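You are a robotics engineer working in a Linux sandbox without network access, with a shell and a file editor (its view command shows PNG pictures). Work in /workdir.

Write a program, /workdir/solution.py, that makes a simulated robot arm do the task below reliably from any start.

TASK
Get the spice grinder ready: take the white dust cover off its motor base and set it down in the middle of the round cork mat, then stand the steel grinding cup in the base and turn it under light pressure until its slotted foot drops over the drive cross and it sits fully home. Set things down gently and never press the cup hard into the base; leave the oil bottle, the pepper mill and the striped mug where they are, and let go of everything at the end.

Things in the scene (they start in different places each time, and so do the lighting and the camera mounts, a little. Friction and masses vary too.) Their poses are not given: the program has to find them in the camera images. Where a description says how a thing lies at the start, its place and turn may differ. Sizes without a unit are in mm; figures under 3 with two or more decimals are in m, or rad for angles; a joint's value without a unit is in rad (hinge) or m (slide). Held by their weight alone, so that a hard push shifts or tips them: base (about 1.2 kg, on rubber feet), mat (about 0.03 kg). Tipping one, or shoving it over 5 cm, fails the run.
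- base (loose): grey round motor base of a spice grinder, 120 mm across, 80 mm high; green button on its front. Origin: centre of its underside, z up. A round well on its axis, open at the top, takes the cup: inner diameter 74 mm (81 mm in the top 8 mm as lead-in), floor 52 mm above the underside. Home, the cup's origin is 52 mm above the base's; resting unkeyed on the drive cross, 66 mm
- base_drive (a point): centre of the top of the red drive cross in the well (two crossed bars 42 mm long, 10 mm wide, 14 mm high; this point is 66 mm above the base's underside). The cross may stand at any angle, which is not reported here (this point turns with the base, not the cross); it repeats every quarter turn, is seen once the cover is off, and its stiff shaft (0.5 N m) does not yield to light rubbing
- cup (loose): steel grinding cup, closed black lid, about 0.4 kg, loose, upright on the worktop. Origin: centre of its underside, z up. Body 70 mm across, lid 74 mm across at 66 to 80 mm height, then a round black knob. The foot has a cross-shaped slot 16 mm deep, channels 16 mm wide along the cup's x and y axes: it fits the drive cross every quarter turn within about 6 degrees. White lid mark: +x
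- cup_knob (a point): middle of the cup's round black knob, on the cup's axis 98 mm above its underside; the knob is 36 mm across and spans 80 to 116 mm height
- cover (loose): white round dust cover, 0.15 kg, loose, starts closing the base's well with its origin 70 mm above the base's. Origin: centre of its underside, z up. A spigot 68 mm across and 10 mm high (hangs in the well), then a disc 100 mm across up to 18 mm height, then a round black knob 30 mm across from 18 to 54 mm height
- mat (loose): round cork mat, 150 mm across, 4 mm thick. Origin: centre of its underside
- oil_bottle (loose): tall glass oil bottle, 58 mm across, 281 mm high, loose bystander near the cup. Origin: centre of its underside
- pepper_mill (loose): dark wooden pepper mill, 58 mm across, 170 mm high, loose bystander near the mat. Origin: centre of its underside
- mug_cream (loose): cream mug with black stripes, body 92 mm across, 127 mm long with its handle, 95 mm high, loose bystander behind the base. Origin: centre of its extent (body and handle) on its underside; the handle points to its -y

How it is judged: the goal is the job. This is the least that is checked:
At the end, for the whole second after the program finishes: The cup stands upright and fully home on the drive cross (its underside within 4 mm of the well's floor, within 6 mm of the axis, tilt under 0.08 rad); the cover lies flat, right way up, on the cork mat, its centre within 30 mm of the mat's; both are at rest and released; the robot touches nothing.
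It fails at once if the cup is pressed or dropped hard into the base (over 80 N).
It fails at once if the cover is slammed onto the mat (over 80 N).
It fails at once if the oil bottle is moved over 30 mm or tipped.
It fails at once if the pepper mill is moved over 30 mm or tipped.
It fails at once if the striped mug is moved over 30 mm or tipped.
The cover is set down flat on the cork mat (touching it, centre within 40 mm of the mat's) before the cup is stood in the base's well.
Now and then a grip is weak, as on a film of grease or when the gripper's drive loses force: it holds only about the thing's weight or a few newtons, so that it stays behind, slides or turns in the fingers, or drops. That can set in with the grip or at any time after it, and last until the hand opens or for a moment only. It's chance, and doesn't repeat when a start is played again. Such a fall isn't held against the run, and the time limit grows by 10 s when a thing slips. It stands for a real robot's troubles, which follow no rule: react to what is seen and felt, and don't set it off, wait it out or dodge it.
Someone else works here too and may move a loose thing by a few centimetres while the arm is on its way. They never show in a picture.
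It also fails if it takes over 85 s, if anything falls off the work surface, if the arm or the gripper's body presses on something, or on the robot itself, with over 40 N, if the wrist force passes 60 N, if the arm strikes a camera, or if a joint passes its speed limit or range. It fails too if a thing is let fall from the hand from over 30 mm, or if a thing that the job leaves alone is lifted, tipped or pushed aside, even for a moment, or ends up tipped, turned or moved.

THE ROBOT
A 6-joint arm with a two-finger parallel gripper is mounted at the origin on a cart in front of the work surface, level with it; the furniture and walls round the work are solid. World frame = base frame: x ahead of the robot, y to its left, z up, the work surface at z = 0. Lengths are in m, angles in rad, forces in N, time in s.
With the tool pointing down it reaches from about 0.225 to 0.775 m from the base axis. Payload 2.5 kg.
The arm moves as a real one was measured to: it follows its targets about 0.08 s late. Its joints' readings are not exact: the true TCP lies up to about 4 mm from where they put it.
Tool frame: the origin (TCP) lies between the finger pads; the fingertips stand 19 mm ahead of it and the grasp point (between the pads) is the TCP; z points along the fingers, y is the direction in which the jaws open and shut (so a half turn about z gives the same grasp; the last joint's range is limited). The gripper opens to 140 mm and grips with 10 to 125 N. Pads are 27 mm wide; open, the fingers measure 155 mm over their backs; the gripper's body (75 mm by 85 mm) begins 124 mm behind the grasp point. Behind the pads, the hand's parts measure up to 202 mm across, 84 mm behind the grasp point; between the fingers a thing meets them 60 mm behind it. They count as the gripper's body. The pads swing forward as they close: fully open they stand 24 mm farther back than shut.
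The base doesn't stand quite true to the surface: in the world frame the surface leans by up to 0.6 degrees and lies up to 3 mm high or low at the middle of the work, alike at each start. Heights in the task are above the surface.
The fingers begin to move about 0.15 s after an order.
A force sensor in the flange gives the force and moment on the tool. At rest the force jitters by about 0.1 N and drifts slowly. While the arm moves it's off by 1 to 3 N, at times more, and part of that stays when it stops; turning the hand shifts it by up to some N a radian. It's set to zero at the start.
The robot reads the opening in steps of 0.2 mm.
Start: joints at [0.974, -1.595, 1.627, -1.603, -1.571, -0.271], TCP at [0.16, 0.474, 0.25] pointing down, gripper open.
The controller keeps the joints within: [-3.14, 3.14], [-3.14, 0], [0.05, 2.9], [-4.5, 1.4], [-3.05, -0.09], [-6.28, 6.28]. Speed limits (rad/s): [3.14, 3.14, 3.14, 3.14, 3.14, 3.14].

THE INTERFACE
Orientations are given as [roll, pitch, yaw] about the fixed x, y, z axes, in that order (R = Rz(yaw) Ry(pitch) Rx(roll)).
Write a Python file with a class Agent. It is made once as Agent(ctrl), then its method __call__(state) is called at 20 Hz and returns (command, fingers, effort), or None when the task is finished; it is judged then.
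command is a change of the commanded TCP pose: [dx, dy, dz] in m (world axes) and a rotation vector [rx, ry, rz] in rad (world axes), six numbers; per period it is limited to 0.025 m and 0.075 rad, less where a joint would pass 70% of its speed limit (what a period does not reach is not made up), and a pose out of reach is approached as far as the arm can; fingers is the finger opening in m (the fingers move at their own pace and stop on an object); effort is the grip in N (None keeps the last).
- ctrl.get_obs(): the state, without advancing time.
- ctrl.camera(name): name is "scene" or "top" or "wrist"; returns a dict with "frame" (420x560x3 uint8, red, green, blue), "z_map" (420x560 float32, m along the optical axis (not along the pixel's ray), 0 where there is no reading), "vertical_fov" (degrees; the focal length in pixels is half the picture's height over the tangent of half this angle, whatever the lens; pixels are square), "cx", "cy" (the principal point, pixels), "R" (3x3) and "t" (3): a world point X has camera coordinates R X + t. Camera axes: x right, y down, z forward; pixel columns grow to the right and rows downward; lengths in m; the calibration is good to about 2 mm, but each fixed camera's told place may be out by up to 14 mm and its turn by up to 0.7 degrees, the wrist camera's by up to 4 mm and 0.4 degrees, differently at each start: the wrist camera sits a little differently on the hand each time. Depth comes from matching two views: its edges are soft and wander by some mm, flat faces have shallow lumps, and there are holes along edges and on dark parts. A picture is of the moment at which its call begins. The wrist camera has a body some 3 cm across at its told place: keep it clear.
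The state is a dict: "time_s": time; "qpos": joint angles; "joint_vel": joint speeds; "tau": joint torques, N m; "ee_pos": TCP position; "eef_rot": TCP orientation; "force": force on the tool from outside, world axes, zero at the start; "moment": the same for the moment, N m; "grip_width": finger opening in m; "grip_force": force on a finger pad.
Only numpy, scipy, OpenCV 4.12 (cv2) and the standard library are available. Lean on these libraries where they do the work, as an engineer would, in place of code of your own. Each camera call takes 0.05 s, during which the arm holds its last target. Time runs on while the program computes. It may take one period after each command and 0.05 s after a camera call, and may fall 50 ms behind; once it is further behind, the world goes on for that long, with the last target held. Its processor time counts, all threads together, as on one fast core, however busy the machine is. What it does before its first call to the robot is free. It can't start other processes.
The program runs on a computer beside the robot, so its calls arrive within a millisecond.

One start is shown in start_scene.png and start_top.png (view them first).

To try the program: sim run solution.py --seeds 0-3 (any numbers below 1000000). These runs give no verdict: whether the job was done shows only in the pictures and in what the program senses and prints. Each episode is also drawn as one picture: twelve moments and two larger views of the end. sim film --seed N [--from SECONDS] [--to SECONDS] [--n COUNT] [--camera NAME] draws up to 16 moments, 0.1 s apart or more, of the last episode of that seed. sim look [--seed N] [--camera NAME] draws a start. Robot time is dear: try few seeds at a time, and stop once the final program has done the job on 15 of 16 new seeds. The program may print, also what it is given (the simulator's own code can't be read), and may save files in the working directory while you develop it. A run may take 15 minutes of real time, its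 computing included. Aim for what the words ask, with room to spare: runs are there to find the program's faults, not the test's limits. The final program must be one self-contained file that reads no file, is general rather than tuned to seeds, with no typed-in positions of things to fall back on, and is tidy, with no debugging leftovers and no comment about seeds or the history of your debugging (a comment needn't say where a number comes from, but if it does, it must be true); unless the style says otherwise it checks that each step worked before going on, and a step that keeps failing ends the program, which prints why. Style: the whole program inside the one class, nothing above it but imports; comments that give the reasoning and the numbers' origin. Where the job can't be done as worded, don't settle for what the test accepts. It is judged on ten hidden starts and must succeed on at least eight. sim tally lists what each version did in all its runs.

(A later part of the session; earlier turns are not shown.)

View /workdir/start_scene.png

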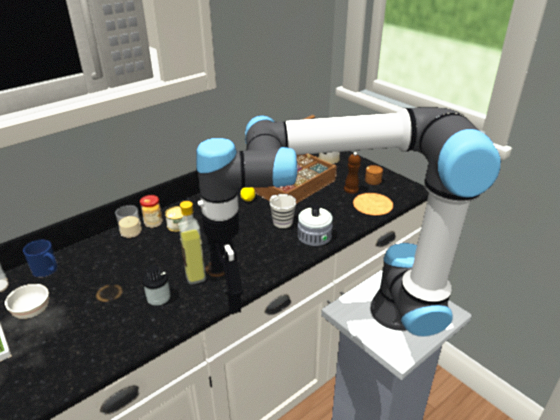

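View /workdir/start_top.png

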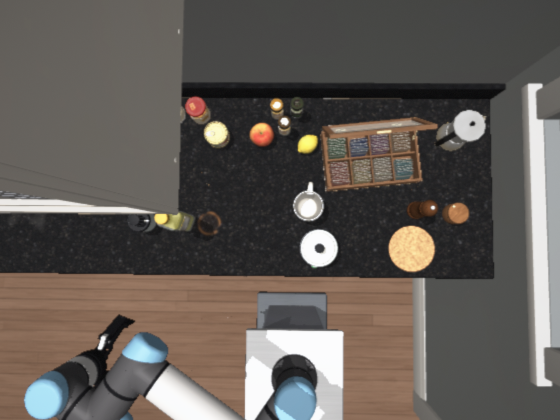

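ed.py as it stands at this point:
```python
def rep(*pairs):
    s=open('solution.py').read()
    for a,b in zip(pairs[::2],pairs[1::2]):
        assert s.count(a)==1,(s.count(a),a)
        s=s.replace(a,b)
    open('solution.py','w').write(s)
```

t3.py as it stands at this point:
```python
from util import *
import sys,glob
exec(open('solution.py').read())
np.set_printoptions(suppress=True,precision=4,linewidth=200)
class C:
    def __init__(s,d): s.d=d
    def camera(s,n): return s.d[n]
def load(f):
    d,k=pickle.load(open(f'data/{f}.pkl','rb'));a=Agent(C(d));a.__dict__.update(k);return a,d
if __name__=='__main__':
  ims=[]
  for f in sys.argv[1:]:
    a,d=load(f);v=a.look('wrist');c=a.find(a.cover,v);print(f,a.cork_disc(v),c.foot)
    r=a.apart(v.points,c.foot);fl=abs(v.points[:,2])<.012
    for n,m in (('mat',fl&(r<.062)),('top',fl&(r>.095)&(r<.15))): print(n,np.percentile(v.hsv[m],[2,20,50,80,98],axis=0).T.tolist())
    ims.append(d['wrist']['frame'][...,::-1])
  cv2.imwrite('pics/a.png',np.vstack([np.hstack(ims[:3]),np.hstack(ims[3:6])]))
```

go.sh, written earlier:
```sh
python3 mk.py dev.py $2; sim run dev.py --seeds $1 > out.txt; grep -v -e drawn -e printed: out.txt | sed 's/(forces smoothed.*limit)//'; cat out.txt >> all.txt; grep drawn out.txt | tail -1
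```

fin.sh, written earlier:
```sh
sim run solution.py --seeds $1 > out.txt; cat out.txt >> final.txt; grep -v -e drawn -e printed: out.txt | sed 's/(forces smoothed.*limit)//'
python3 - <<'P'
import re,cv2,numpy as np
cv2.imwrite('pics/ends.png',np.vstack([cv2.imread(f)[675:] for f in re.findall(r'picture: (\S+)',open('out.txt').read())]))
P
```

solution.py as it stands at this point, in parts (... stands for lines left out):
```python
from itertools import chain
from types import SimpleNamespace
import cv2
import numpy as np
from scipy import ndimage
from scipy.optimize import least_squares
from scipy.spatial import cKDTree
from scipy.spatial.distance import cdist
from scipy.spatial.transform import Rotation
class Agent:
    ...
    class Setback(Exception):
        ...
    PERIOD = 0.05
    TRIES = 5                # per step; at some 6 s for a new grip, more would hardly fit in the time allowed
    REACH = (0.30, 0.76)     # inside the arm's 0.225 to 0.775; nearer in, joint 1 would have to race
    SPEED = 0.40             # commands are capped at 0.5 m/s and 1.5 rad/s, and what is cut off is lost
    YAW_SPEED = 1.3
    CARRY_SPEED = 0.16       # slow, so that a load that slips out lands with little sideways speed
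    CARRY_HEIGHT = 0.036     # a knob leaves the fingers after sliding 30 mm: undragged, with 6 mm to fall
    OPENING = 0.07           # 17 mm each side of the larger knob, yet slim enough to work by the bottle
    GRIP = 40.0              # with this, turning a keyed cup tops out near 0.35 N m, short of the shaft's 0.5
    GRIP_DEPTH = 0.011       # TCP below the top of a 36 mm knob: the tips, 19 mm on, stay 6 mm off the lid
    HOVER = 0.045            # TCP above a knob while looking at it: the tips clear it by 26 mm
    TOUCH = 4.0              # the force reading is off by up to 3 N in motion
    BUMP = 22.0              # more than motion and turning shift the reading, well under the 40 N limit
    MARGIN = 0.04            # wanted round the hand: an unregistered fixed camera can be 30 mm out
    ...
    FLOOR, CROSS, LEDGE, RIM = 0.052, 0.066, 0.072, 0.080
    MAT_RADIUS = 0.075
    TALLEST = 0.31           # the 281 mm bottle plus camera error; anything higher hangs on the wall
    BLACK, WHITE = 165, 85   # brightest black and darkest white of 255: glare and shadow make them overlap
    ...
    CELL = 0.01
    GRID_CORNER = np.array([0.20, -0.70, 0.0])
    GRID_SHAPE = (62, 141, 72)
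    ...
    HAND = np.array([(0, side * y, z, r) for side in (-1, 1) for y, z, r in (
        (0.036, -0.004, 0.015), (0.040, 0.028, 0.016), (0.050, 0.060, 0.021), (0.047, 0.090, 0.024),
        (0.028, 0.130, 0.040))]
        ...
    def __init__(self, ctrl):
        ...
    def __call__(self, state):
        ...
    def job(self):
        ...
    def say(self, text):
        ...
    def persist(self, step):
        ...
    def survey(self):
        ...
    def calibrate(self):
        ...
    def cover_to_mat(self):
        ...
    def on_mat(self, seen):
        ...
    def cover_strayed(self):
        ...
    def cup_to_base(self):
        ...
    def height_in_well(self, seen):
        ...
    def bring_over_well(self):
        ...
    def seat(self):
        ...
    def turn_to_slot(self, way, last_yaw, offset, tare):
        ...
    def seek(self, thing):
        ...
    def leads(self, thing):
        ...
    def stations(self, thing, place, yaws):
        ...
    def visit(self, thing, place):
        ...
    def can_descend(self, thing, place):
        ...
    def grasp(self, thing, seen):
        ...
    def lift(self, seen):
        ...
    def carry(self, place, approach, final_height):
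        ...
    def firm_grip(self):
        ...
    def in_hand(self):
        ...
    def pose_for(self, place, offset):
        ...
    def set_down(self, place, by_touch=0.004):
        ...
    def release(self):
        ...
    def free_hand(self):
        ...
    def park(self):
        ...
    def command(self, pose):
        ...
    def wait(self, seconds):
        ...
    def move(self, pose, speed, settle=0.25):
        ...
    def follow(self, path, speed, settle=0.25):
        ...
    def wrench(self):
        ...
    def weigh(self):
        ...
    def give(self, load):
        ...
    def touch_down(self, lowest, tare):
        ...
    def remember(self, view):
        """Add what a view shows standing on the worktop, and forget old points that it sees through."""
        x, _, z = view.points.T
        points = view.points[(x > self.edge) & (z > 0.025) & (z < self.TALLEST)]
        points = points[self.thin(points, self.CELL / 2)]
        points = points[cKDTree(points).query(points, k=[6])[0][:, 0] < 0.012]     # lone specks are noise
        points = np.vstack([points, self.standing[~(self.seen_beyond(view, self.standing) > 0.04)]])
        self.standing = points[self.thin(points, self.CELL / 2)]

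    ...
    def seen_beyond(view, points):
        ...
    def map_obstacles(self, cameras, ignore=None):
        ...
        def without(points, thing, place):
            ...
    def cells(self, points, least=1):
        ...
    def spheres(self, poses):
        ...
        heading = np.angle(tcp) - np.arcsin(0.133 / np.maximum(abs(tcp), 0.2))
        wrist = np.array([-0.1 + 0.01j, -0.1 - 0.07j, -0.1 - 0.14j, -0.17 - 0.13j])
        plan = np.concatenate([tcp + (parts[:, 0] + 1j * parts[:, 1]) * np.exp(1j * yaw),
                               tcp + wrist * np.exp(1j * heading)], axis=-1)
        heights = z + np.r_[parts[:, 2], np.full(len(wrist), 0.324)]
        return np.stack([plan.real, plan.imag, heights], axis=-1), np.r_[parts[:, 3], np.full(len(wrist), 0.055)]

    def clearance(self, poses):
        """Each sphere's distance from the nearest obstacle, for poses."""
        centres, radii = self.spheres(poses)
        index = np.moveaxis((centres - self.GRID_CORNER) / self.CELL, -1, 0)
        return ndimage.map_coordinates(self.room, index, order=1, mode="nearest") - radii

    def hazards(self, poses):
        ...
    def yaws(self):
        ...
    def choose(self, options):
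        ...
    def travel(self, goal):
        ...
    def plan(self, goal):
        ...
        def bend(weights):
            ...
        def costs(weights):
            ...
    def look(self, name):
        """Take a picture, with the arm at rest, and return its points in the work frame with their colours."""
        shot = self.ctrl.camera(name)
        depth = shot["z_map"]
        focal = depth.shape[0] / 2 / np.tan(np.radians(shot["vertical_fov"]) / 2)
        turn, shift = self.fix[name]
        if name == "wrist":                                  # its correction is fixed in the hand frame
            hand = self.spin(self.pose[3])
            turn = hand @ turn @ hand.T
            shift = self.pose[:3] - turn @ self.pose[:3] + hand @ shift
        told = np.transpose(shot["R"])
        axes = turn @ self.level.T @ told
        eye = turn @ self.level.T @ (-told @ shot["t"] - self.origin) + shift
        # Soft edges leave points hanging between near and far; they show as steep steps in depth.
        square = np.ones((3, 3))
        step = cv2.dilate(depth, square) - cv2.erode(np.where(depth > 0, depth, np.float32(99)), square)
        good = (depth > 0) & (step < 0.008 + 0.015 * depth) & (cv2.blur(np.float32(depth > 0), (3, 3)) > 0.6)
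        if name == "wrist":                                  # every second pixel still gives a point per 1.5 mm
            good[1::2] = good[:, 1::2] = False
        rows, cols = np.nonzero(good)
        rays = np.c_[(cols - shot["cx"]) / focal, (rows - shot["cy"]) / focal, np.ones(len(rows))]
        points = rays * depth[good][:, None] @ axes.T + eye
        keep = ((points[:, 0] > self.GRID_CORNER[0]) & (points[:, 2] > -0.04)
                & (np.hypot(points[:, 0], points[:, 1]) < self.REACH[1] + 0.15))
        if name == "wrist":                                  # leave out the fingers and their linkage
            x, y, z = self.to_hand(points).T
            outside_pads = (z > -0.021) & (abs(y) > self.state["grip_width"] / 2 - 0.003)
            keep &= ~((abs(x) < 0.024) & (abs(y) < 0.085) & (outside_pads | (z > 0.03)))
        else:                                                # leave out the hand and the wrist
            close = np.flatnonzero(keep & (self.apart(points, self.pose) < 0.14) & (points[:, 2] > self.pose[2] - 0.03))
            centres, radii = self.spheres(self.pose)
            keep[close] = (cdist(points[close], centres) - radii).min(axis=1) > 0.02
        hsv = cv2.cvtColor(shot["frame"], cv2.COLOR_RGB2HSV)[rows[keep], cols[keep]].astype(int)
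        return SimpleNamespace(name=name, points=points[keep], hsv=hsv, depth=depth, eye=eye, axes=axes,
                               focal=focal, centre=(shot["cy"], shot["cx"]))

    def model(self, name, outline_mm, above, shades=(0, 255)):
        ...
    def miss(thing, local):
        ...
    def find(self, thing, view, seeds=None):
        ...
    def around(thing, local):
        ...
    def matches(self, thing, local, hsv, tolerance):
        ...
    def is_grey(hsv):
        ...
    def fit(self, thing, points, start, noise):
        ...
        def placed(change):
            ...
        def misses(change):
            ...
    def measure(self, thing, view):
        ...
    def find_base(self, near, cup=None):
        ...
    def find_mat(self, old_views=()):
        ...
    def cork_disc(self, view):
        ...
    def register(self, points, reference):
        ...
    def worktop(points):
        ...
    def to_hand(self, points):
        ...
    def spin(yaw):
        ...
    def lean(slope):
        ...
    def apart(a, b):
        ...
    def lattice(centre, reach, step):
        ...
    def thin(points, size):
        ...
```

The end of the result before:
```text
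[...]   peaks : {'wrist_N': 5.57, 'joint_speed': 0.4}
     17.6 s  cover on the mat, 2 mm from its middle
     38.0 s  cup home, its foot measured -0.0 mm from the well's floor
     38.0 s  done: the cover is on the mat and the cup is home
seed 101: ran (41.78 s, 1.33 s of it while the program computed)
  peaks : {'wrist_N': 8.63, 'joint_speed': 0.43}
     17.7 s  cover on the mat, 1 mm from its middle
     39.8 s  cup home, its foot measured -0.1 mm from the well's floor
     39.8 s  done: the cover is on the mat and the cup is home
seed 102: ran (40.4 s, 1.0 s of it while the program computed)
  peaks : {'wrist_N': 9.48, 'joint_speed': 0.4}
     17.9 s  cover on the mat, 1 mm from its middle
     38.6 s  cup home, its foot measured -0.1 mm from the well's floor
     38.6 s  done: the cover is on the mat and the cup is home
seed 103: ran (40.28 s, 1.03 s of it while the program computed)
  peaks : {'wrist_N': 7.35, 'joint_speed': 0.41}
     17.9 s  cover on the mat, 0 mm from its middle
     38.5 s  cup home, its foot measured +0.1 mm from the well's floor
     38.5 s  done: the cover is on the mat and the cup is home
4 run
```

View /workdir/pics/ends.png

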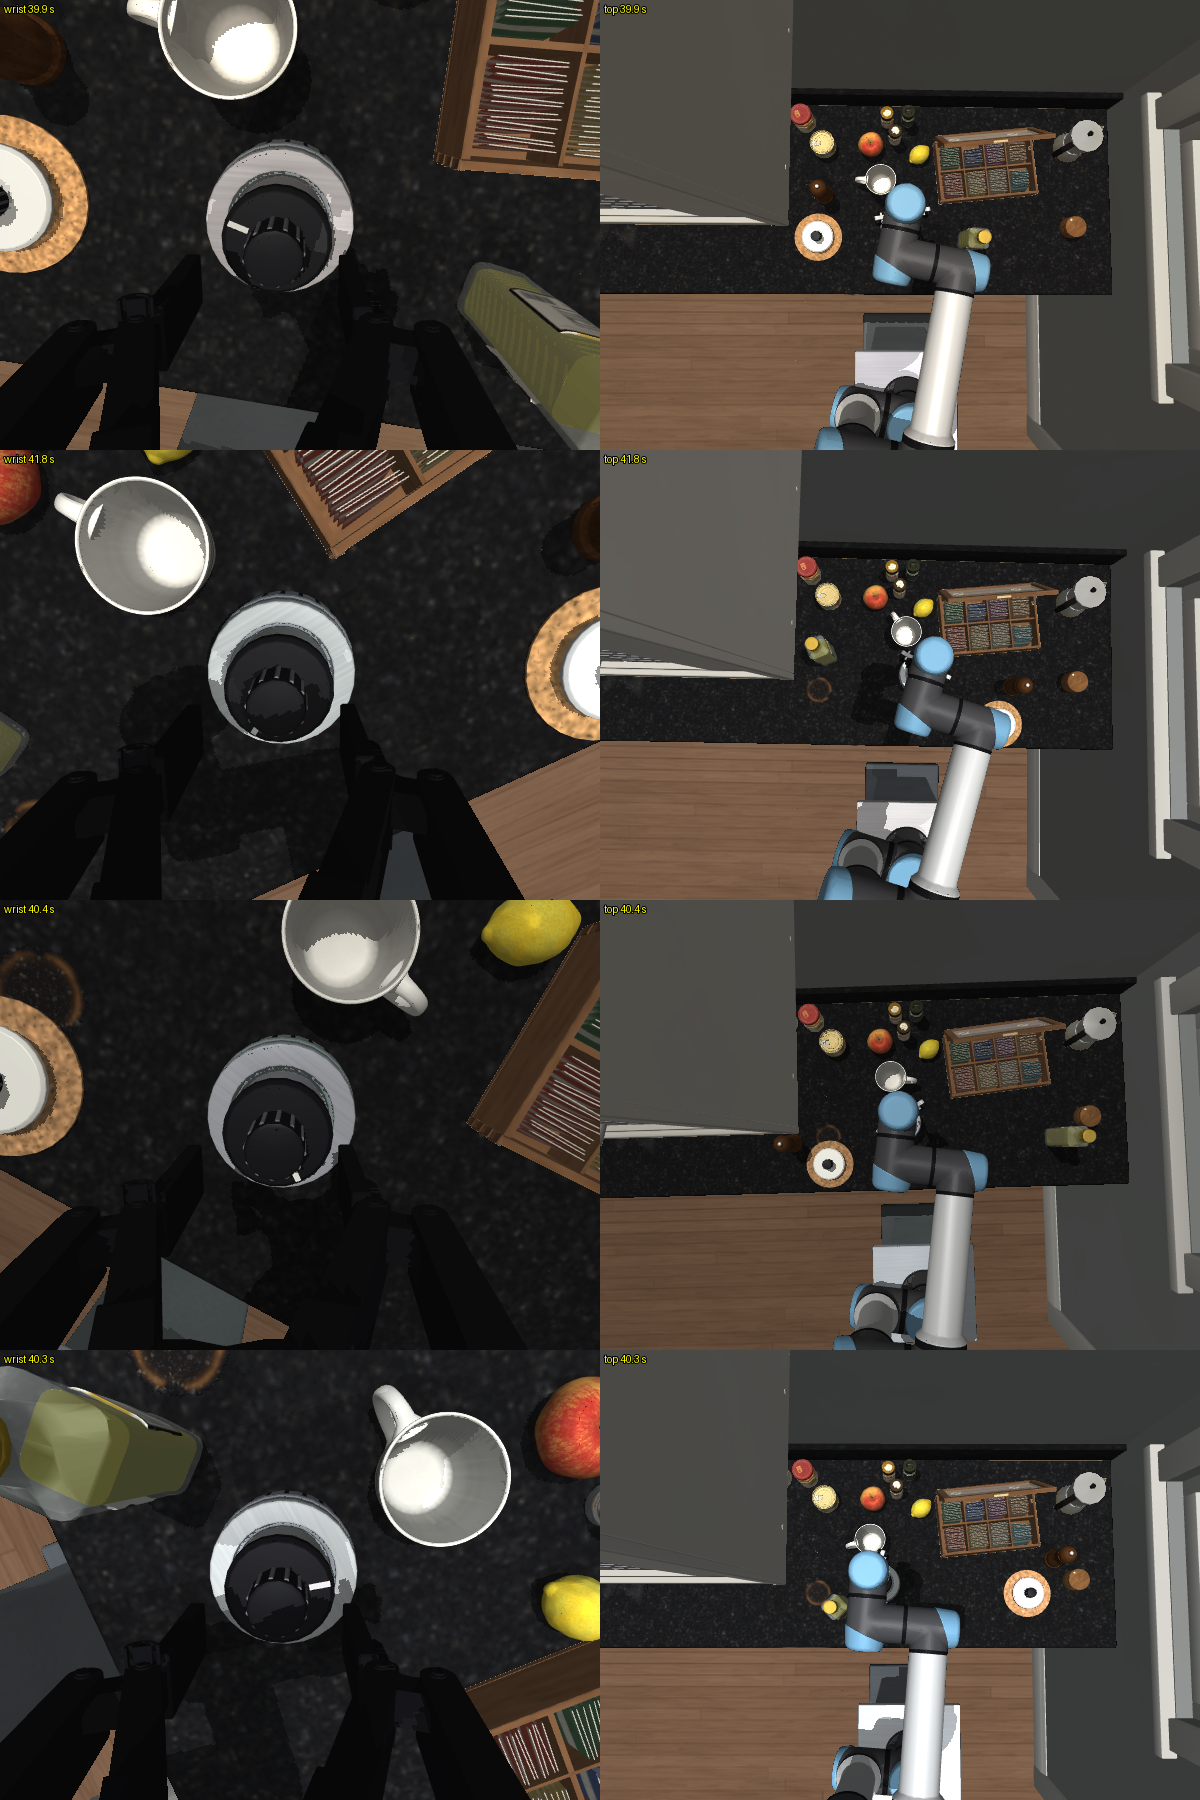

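```bash
cd /workdir; bash fin.sh 104-107; bash fin.sh 108-111; sim film --seed 103 --n 2 --camera top; python3 -c "
import cv2,glob;print([(f,cv2.imread(f).shape) for f in glob.glob('pics/part_*103.png')])"
```

```text
seed 104: ran (42.12 s, 1.07 s of it while the program computed)
  peaks : {'wrist_N': 6.14, 'joint_speed': 0.4}
     18.9 s  cover on the mat, 1 mm from its middle
     40.4 s  cup home, its foot measured -0.1 mm from the well's floor
     40.4 s  done: the cover is on the mat and the cup is home
seed 105: stopped at 85.00 s: out of time (85.0 s, 5.38 s of it while the program computed)
  peaks : {'wrist_N': 2.87, 'joint_speed': 0.47}
     21.8 s  calibrate: cannot find the cover standing where the hand can take it
     26.4 s  found no clear way to go; trying the next lead
     41.8 s  calibrate: cannot find the cover standing where the hand can take it
     46.2 s  found no clear way to go; trying the next lead
     46.2 s  found no clear way to go; trying the next lead
     46.2 s  found no clear way to go; trying the next lead
     46.2 s  calibrate: cannot find the cover standing where the hand can take it
     72.0 s  calibrate: cannot find the cover standing where the hand can take it
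     76.6 s  found no clear way to go; trying the next lead
seed 106: ran (40.78 s, 0.62 s of it while the program computed)
  peaks : {'wrist_N': 6.04, 'joint_speed': 0.4}
     16.5 s  cover on the mat, 2 mm from its middle
     39.2 s  cup home, its foot measured -0.3 mm from the well's floor
     39.2 s  done: the cover is on the mat and the cup is home
seed 107: ran (41.53 s, 0.98 s of it while the program computed)
  peaks : {'wrist_N': 7.06, 'joint_speed': 0.47}
     17.4 s  cover on the mat, 1 mm from its middle
     39.8 s  cup home, its foot measured +0.0 mm from the well's floor
     39.8 s  done: the cover is on the mat and the cup is home
4 run
seed 108: ran (41.29 s, 1.19 s of it while the program computed)
  peaks : {'wrist_N': 8.3, 'joint_speed': 0.4}
     19.2 s  cover on the mat, 1 mm from its middle
     39.5 s  cup home, its foot measured -0.1 mm from the well's floor
     39.5 s  done: the cover is on the mat and the cup is home
seed 109: stopped at 85.00 s: out of time (85.0 s, 4.51 s of it while the program computed)
  peaks : {'wrist_N': 4.28, 'joint_speed': 0.52}
     22.9 s  calibrate: cannot find the cover standing where the hand can take it
     34.6 s  the wrist camera cannot see the cover; trying the next lead
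     48.6 s  calibrate: cannot find the cover standing where the hand can take it
     53.3 s  found no clear way to go; trying the next lead
     74.4 s  calibrate: cannot find the cover standing where the hand can take it
     78.9 s  found no clear way to go; trying the next lead
seed 110: ran (52.28 s, 1.18 s of it while the program computed)
  peaks : {'wrist_N': 7.65, 'joint_speed': 0.4}
      9.7 s  cover_to_mat: the cover slipped out of the fingers
     22.3 s  cover on the mat, 1 mm from its middle
     28.6 s  cup_to_base: the cup slides in the fingers
     29.0 s  the cup slipped out of the fingers
     50.6 s  cup home, its foot measured -0.1 mm from the well's floor
     50.6 s  done: the cover is on the mat and the cup is home
seed 111: ran (38.43 s, 0.68 s of it while the program computed)
  peaks : {'wrist_N': 8.58, 'joint_speed': 0.4}
     17.4 s  cover on the mat, 0 mm from its middle
     36.9 s  cup home, its foot measured -0.1 mm from the well's floor
     36.9 s  done: the cover is on the mat and the cup is home
4 run
picture: /workdir/pics/part_1_103.png
[('pics/part_1_103.png', (450, 1200, 3))]
```

```bash
cd /workdir; cat > inj3.py <<'E'

_B=Agent
class Agent(_B):
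    def can_descend(s,t,p):
        r=super().can_descend(t,p); c=s.clearance(s.stations(t,p,s.pose[3:])); s.dbg('can',p,c.round(3)); s.say('snap'); return r
    def __call__(s,st):
        return None if st['time_s']>6 else super().__call__(st)
E
bash go.sh 105,109 inj3.py; for t in $(grep TAG out.txt | awk '{print $2}'); do echo == $t; head -14 data/$t.txt; done;  python3 -c "
import cv2,glob,numpy as np
cv2.imwrite('pics/a.png',np.vstack([cv2.imread(sorted(glob.glob(f'pics/film_*_{s}.png'))[-1])[675:] for s in (105,109)]))"
```

View /workdir/pics/a.png

```text
seed 105: ran (7.33 s, 0.48 s of it while the program computed)
  peaks : {'wrist_N': 2.6, 'joint_speed': 0.46}
    TAG 6a731d
      5.1 s  snap
      5.1 s  snap
seed 109: ran (7.33 s, 0.48 s of it while the program computed)
  peaks : {'wrist_N': 2.0, 'joint_speed': 0.4}
    TAG 51b703
      3.2 s  snap
      3.2 s  snap
      5.7 s  snap
      5.7 s  snap
2 run
seed 109 drawn, picture: /workdir/pics/film_41_109.png
== 6a731d
 0.00 reg [0.016 0.017 0.   ] 844 0.2938388625592417
 0.00     fit cover top 0.007 1234 [0.4756 0.0107 0.0703] [0.019 0.007] 466 471
 0.00 plan [0.16   0.4737 0.2502 1.245 ] [0.476  0.0108 0.1693 1.245 ] clear 0.089 zmax 0.25
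 3.17     fit cover wrist 0.007 664 [ 0.4688 -0.0094  0.0685] [0.013 0.012] 463 467
 3.17 plan [0.476  0.0108 0.1693 1.245 ] [ 0.4691 -0.0092  0.1675  2.2922] clear -0.013 zmax 0.184
 5.08     fit cover wrist 0.007 439 [ 0.4685 -0.0053  0.0683] [0.011 0.011] 489 490
 5.08 can [ 0.4687 -0.005   0.0683] [[[ 0.052  0.055  0.064  0.073  0.074 -0.015 -0.013  0.009  0.034  0.058  0.091  0.14   0.199  0.228  0.163  0.23   0.249  0.266  0.287]
  [ 0.045  0.054  0.06   0.054  0.032 -0.015 -0.013 -0.008 -0.013  0.002  0.037  0.085  0.144  0.203  0.115  0.195  0.196  0.216  0.241]]]
 5.08 SAY snap
 5.08 can [ 0.4687 -0.005   0.0683] [[[ 0.052  0.055  0.064  0.073  0.074 -0.015 -0.013  0.009  0.034  0.058  0.091  0.14   0.199  0.228  0.163  0.23   0.249  0.266  0.287]
  [ 0.045  0.054  0.06   0.054  0.032 -0.015 -0.013 -0.008 -0.013  0.002  0.037  0.085  0.144  0.203  0.115  0.195  0.196  0.216  0.241]]]
 5.08 SAY snap
 5.08 plan [ 0.4691 -0.0092  0.1675  2.2922] [ 0.4687 -0.005   0.1673  0.7214] clear -0.013 zmax 0.169
== 51b703
 0.00 reg [-0.004 -0.033  0.   ] 884 0.2873303167420814
 0.00     fit cover top 0.007 1122 [ 0.4524 -0.0229  0.0702] [-0.025 -0.003] 468 472
 0.00 plan [0.16   0.4737 0.2502 1.245 ] [ 0.4519 -0.0229  0.1692  1.245 ] clear 0.086 zmax 0.25
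 3.23     fit cover wrist 0.007 591 [ 0.4587 -0.0232  0.0689] [0.008 0.01 ] 416 418
 3.23 can [ 0.4589 -0.023   0.0689] [[[ 0.053  0.056  0.065  0.074  0.075 -0.014 -0.016  0.009  0.035  0.058  0.092  0.141  0.2    0.231  0.162  0.223  0.249  0.231  0.266]
  [ 0.048  0.056  0.061  0.055  0.033 -0.014 -0.016 -0.011 -0.016  0.003  0.038  0.086  0.145  0.204  0.114  0.188  0.196  0.192  0.232]]]
 3.23 SAY snap
 3.23 can [ 0.4589 -0.023   0.0689] [[[ 0.053  0.056  0.065  0.074  0.075 -0.014 -0.016  0.009  0.035  0.058  0.092  0.141  0.2    0.231  0.162  0.223  0.249  0.231  0.266]
  [ 0.048  0.056  0.061  0.055  0.033 -0.014 -0.016 -0.011 -0.016  0.003  0.038  0.086  0.145  0.204  0.114  0.188  0.196  0.192  0.232]]]
 3.23 SAY snap
 3.23 plan [ 0.4519 -0.0229  0.1692  1.245 ] [ 0.4589 -0.023   0.1679  2.8158] clear -0.013 zmax 0.169
 5.68     fit cover wrist 0.007 245 [ 0.4557 -0.0169  0.069 ] [0.013 0.006] 418 420
 5.68 can [ 0.4559 -0.0168  0.069 ] [[[ 0.053  0.056  0.065  0.074  0.075 -0.014 -0.011  0.011  0.035  0.058  0.092  0.141  0.2    0.226  0.166  0.221  0.254  0.234  0.27 ]
  [ 0.05   0.056  0.061  0.055  0.033 -0.014 -0.011 -0.007 -0.012  0.003  0.039  0.086  0.145  0.204  0.119  0.204  0.202  0.196  0.236]]]
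```

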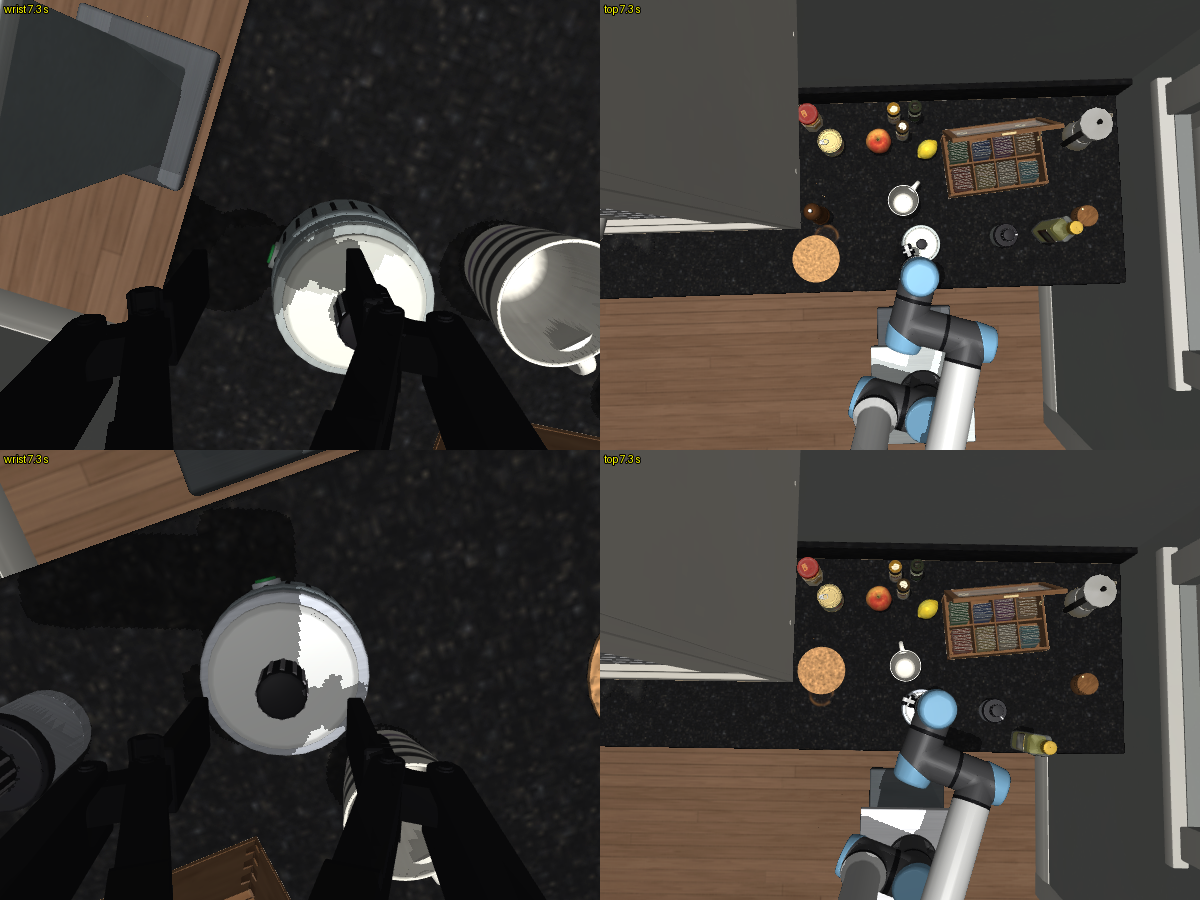

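```bash
cd /workdir; python3 - <<'E'
from ed import rep
s=open('solution.py').read()
def between(a,b): i=s.index(a); return s[i:s.index(b,i)]
rep(between("        else:                                                # leave out the hand","        hsv = cv2.cvtColor"),
'''        else:
            keep &= self.off_robot(points, self.MARGIN)
''',
'''            outside_pads = (z > -0.021) & (abs(y) > self.state["grip_width"] / 2 - 0.003)
''','''            gap = self.state["grip_width"] / 2 - (0.003 if self.held else 0.010)     # a held knob must stay
            outside_pads = (z > -0.021) & (abs(y) > gap)
''',
'''        points = points[self.thin(points, self.CELL / 2)]
        points = points[cKD''','''        points = points[self.thin(points, self.CELL / 2)]
        points = points[self.off_robot(points, 0.012)]       # twice what the wrist camera's mount may be out
        points = points[cKD''',
'''    def clearance(self''','''    def off_robot(self, points, slack):
        """Which points are more than `slack` from the hand and the wrist, and so not a picture of them."""
        off = (self.apart(points, self.pose) > 0.17) | (points[:, 2] < self.pose[2] - 0.035)
        centres, radii = self.spheres(self.pose)
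        off[~off] = (cdist(points[~off], centres) - radii).min(axis=1) > slack
        return off

    def clearance(self''')
E
cat > t5.py <<'E'
from t3 import *
# any of the hand left in the map, on every stored wrist picture, with the camera's mount pushed to its limits?
worst=[]
for f in sorted(glob.glob('data/*_[12].pkl')):
    a,d=load(f[5:-4])
    if abs(a.state['grip_width']-.07)>.002 or 'wrist' not in d or a.edge is None: continue
    if np.linalg.norm(a.to_hand(a.look('wrist').eye)-[.08,-.015,.205])>.012: continue
    R,t=a.fix['wrist'];r=[]
    for e in ([0,0,0],[0,.005,0],[0,-.005,0],[.005,0,0],[-.005,0,0],[0,0,-.005],[0,0,.005]):
        a.fix['wrist']=R,t+e;a.standing=np.empty((0,3));a.remember(a.look('wrist'));h=a.to_hand(a.standing)
        r.append(int(((abs(h[:,0])<.06)&(abs(h[:,1])<.09)&(h[:,2]>-.03)).sum()))
    worst.append(max(r))
print(worst)
E
python3 t5.py; bash fin.sh 105,109
```

```text
[0, 0, 0, 0, 0, 0, 0, 0, 0, 0, 0, 0, 0, 0, 0, 0, 0, 0, 0, 0, 0, 0, 0, 0, 0, 0, 0, 0, 0, 49, 0, 4, 5]
seed 105: ran (41.28 s, 0.98 s of it while the program computed)
  peaks : {'wrist_N': 9.53, 'joint_speed': 0.4}
     18.0 s  cover on the mat, 1 mm from its middle
     39.5 s  cup home, its foot measured +0.2 mm from the well's floor
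     39.5 s  done: the cover is on the mat and the cup is home
seed 109: ran (38.7 s, 1.15 s of it while the program computed)
  peaks : {'wrist_N': 6.47, 'joint_speed': 0.4}
     17.4 s  cover on the mat, 0 mm from its middle
     37.0 s  cup home, its foot measured -0.0 mm from the well's floor
     37.0 s  done: the cover is on the mat and the cup is home
2 run
```

```bash
cd /workdir; sed -i 's/    worst.append(max(r))/    if max(r): print(f,r,a.to_hand(a.look("wrist").eye),a.pose,np.abs(a.state["joint_vel"]).max())/' t5.py; python3 t5.py; rm final.txt; bash fin.sh 200-203; bash fin.sh 204-207
```

```text
data/e71d2b_2.pkl [0, 49, 0, 0, 0, 0, 0] [ 0.0825 -0.0139  0.2099] [0.5176 0.3624 0.121  0.3673] 0.0012006578082046089
data/f732eb_1.pkl [0, 0, 4, 0, 0, 0, 0] [ 0.0795 -0.0146  0.2102] [ 0.4016  0.3035  0.1041 -1.7221] 0.0019611604559019984
data/f732eb_2.pkl [0, 0, 5, 0, 0, 0, 0] [ 0.0795 -0.0146  0.2102] [ 0.4016  0.3035  0.1057 -1.7221] 0.002161951523066792
[]
seed 200: ran (47.76 s, 1.01 s of it while the program computed)
  peaks : {'wrist_N': 6.52, 'joint_speed': 0.4}
     18.1 s  cover on the mat, 2 mm from its middle
     24.6 s  cup_to_base: the cup slides in the fingers
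     46.0 s  cup home, its foot measured -0.1 mm from the well's floor
     46.0 s  done: the cover is on the mat and the cup is home
seed 201: ran (41.68 s, 1.12 s of it while the program computed)
  peaks : {'wrist_N': 9.98, 'joint_speed': 0.4}
     17.4 s  cover on the mat, 0 mm from its middle
     39.9 s  cup home, its foot measured -0.1 mm from the well's floor
     39.9 s  done: the cover is on the mat and the cup is home
seed 202: ran (41.77 s, 0.87 s of it while the program computed)
  peaks : {'wrist_N': 6.24, 'joint_speed': 0.4}
     17.1 s  cover on the mat, 1 mm from its middle
     40.0 s  cup home, its foot measured -0.0 mm from the well's floor
     40.0 s  done: the cover is on the mat and the cup is home
seed 203: ran (41.6 s, 0.8 s of it while the program computed)
  peaks : {'wrist_N': 10.03, 'joint_speed': 0.4}
     18.0 s  cover on the mat, 1 mm from its middle
     40.0 s  cup home, its foot measured +0.1 mm from the well's floor
     40.0 s  done: the cover is on the mat and the cup is home
4 run
seed 204: ran (40.03 s, 0.93 s of it while the program computed)
  peaks : {'wrist_N': 6.11, 'joint_speed': 0.4}
     17.4 s  cover on the mat, 2 mm from its middle
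     38.4 s  cup home, its foot measured -0.2 mm from the well's floor
     38.4 s  done: the cover is on the mat and the cup is home
seed 205: ran (51.34 s, 0.64 s of it while the program computed)
  peaks : {'wrist_N': 9.23, 'joint_speed': 0.4}
      8.8 s  cover_to_mat: the cover slipped out of the fingers
     13.8 s  cover_to_mat: the grip has lost its force
     30.9 s  cover on the mat, 1 mm from its middle
     49.8 s  cup home, its foot measured -0.1 mm from the well's floor
     49.8 s  done: the cover is on the mat and the cup is home
seed 206: ran (39.73 s, 1.02 s of it while the program computed)
  peaks : {'wrist_N': 9.09, 'joint_speed': 0.42}
     19.1 s  cover on the mat, 1 mm from its middle
     37.9 s  cup home, its foot measured -0.3 mm from the well's floor
     37.9 s  done: the cover is on the mat and the cup is home
seed 207: ran (40.06 s, 1.11 s of it while the program computed)
  peaks : {'wrist_N': 6.27, 'joint_speed': 0.4}
     17.4 s  cover on the mat, 1 mm from its middle
     38.4 s  cup home, its foot measured -0.2 mm from the well's floor
     38.4 s  done: the cover is on the mat and the cup is home
4 run
```

```bash
cd /workdir; python3 -c "
from t3 import *
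for f,e in (('e71d2b_2',.005),('f732eb_1',-.005)):
  a,d=load(f);R,t=a.fix['wrist'];a.fix['wrist']=R,t+[0,e,0];v=a.look('wrist');h=a.to_hand(v.points);m=(abs(h[:,0])<.06)&(abs(h[:,1])<.09)&(h[:,2]>-.03)&a.off_robot(v.points,.012);print(h[m].min(0),h[m].max(0),np.median(v.hsv[m],0))
"; bash fin.sh 208-211; bash fin.sh 212-215
```

```text
[ 0.0393 -0.09   -0.0168] [ 0.06   -0.0859  0.0316] [ 10. 155.  74.]
[0.0488 0.0884 0.014 ] [0.0598 0.09   0.0387] [ 11. 158.  71.]
seed 208: ran (39.88 s, 0.82 s of it while the program computed)
  peaks : {'wrist_N': 9.37, 'joint_speed': 0.4}
     18.2 s  cover on the mat, 1 mm from its middle
     38.1 s  cup home, its foot measured +0.1 mm from the well's floor
     38.1 s  done: the cover is on the mat and the cup is home
seed 209: ran (42.36 s, 0.96 s of it while the program computed)
  peaks : {'wrist_N': 7.85, 'joint_speed': 0.4}
     18.0 s  cover on the mat, 1 mm from its middle
     40.6 s  cup home, its foot measured +0.2 mm from the well's floor
     40.6 s  done: the cover is on the mat and the cup is home
seed 210: ran (45.75 s, 0.9 s of it while the program computed)
  peaks : {'wrist_N': 7.46, 'joint_speed': 0.41}
      8.9 s  cover_to_mat: the cover slipped out of the fingers
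     22.3 s  cover on the mat, 0 mm from its middle
     44.0 s  cup home, its foot measured -0.0 mm from the well's floor
     44.0 s  done: the cover is on the mat and the cup is home
seed 211: ran (40.18 s, 1.03 s of it while the program computed)
  peaks : {'wrist_N': 7.96, 'joint_speed': 0.4}
     18.1 s  cover on the mat, 1 mm from its middle
     38.5 s  cup home, its foot measured +0.1 mm from the well's floor
     38.5 s  done: the cover is on the mat and the cup is home
4 run
seed 212: ran (40.52 s, 1.17 s of it while the program computed)
  peaks : {'wrist_N': 8.25, 'joint_speed': 0.4}
     17.1 s  cover on the mat, 1 mm from its middle
     38.8 s  cup home, its foot measured -0.1 mm from the well's floor
     38.8 s  done: the cover is on the mat and the cup is home
seed 213: ran (43.28 s, 0.83 s of it while the program computed)
  peaks : {'wrist_N': 8.26, 'joint_speed': 0.4}
     17.0 s  cover on the mat, 1 mm from its middle
     41.6 s  cup home, its foot measured -0.1 mm from the well's floor
     41.6 s  done: the cover is on the mat and the cup is home
seed 214: ran (43.76 s, 1.16 s of it while the program computed)
  peaks : {'wrist_N': 5.93, 'joint_speed': 0.4}
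     19.4 s  cover on the mat, 1 mm from its middle
     42.0 s  cup home, its foot measured -0.2 mm from the well's floor
     42.0 s  done: the cover is on the mat and the cup is home
seed 215: ran (39.38 s, 1.03 s of it while the program computed)
  peaks : {'wrist_N': 10.39, 'joint_speed': 0.4}
     17.4 s  cover on the mat, 1 mm from its middle
     37.7 s  cup home, its foot measured -0.2 mm from the well's floor
     37.7 s  done: the cover is on the mat and the cup is home
4 run
```

```bash
cd /workdir; rm -f fl.txt; for s in $(seq 200 215); do for c in top scene; do sim film --seed $s --n 2 --camera $c | awk '{print $2}' | xargs -I{} cp {} pics/cmp_${c}_$s.png; done; done; python3 -c "
import cv2,numpy as np
for c,(y0,y1) in (('top',(100,320)),('scene',(140,360))):
  T=[]
  for s in range(200,216):
    im=cv2.imread(f'pics/cmp_{c}_{s}.png',0);a,b=im[y0:y1,90:560],im[y0:y1,690:1160]
    t=(255*(np.dstack([b,b,a])/255)**.6).astype(np.uint8);cv2.putText(t,str(s),(5,20),0,.6,(0,255,255),2);T.append(t)
  cv2.imwrite(f'pics/d_{c}.png',np.vstack([np.hstack(T[i:i+4]) for i in range(0,16,4)]))
"; sim tally; awk 'length>120' solution.py
```

View /workdir/pics/d_top.png

View /workdir/pics/d_scene.png

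```text
version 1, cap.py: 4 runs, on seeds 0-3; peak wrist force 0 N, highest fall 0 mm, largest shift of a thing to be left alone 1 mm
version 2, explore.py: 1 runs, on seeds 2; peak wrist force 15 N, highest fall 0 mm, largest shift of a thing to be left alone 0 mm
version 3, dev.py: 2 runs, on seeds 1-2; peak wrist force 60 N, highest fall 918 mm, largest shift of a thing to be left alone 1043 mm
version 4, dev.py: 8 runs, on seeds 1-8; peak wrist force 11 N, highest fall 0 mm, largest shift of a thing to be left alone 0 mm
version 5, dev.py: 4 runs, on seeds 6,8-10; peak wrist force 10 N, highest fall 0 mm, largest shift of a thing to be left alone 0 mm
version 6, dev.py: 4 runs, on seeds 11-14; peak wrist force 8 N, highest fall 68 mm, largest shift of a thing to be left alone 0 mm
version 7, dev.py: 3 runs, on seeds 11,13-14; peak wrist force 6 N, highest fall 58 mm, largest shift of a thing to be left alone 1 mm
version 8, dev.py: 1 runs, on seeds 1; peak wrist force 10 N, highest fall 0 mm, largest shift of a thing to be left alone 0 mm
version 9, solution.py: 12 runs, on seeds 100-111; peak wrist force 10 N, highest fall 10 mm, largest shift of a thing to be left alone 1 mm
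version 10, dev.py: 2 runs, on seeds 105,109; peak wrist force 3 N, highest fall 0 mm, largest shift of a thing to be left alone 0 mm
version 11, solution.py as it stands: 18 runs, on seeds 105,109,200-215; peak wrist force 10 N, highest fall 0 mm, largest shift of a thing to be left alone 1 mm
```

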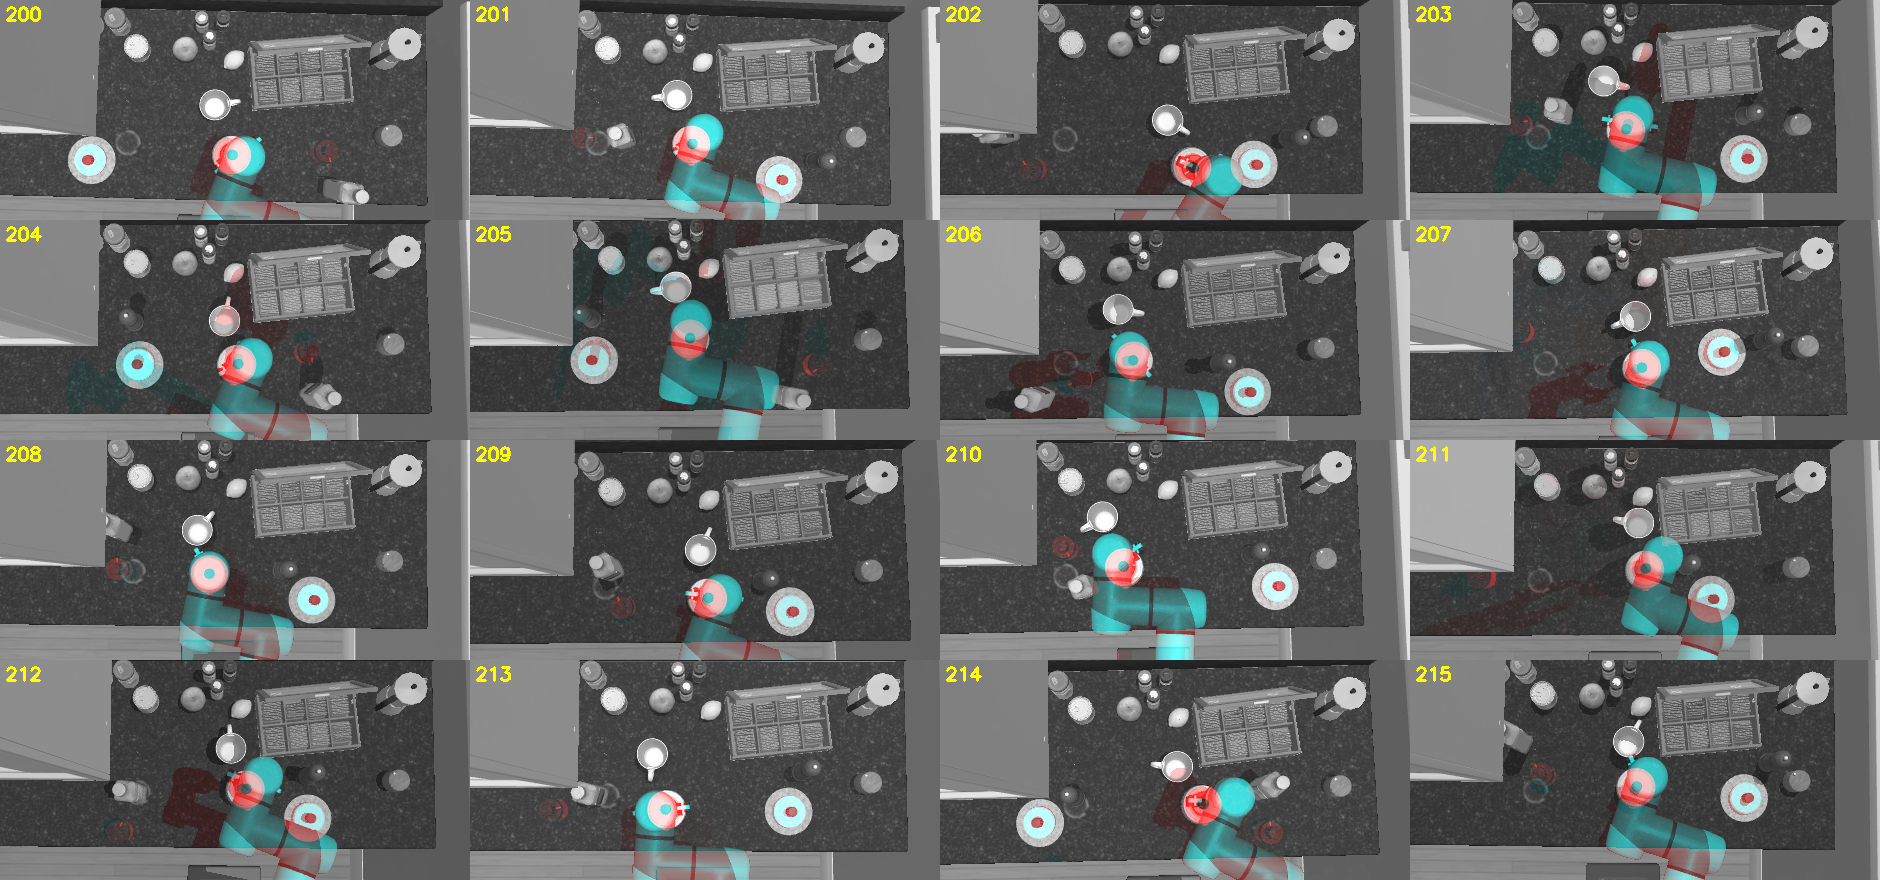

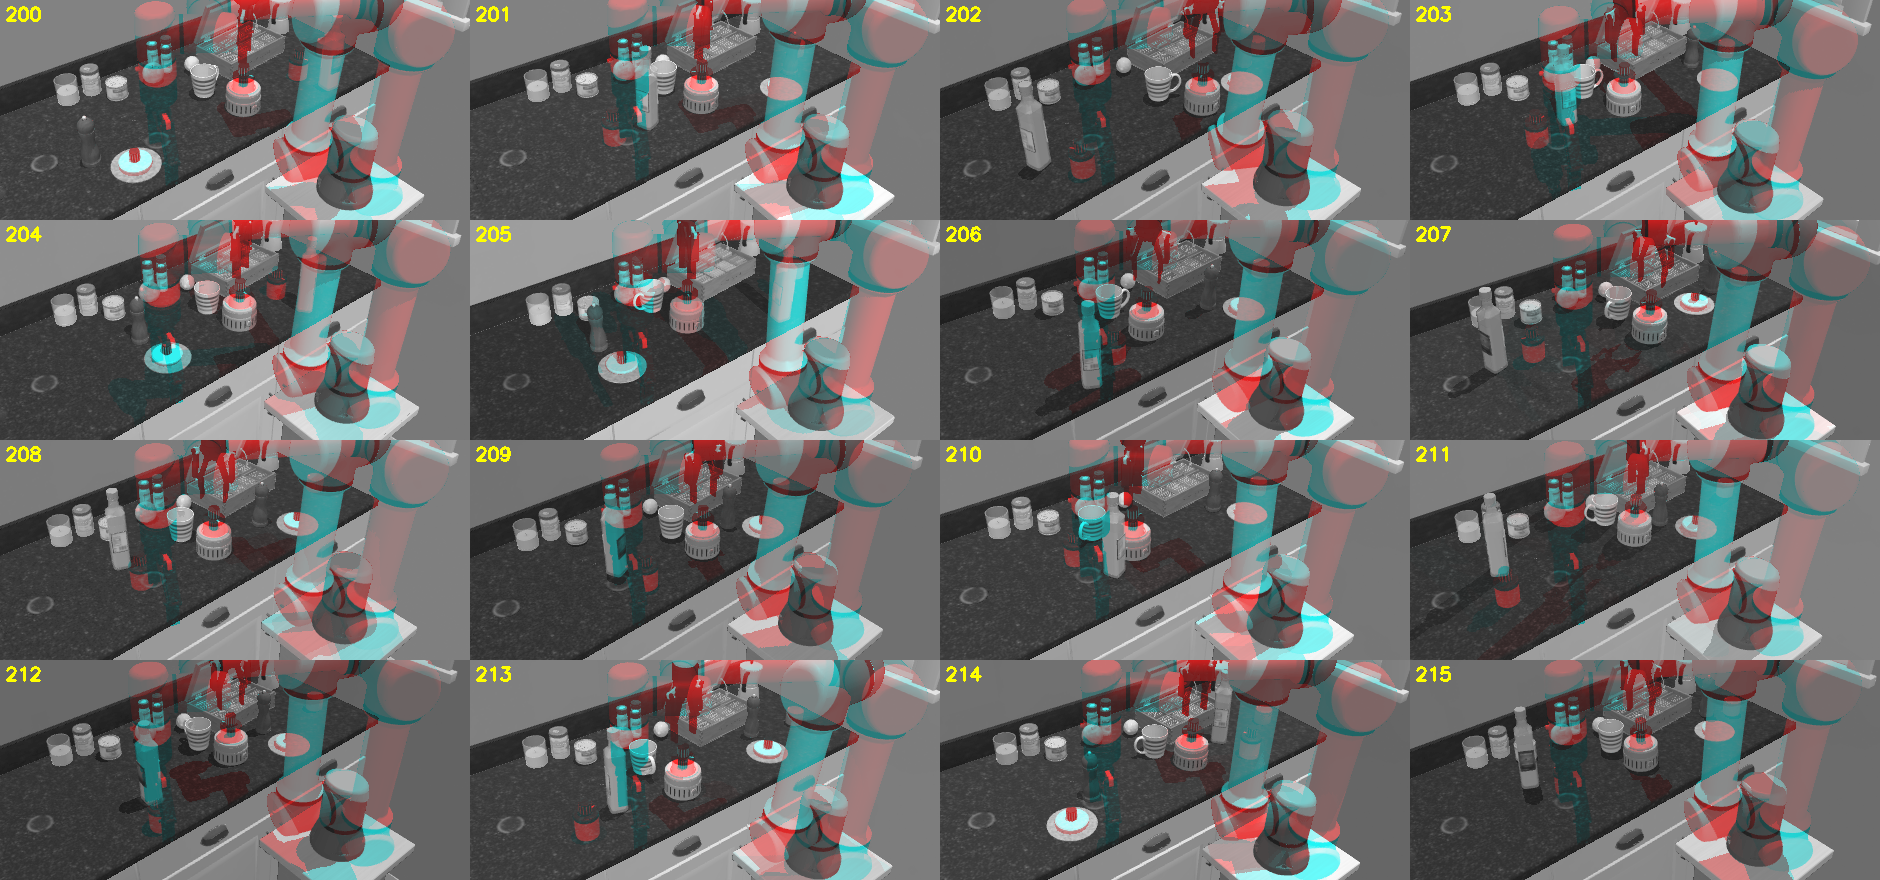

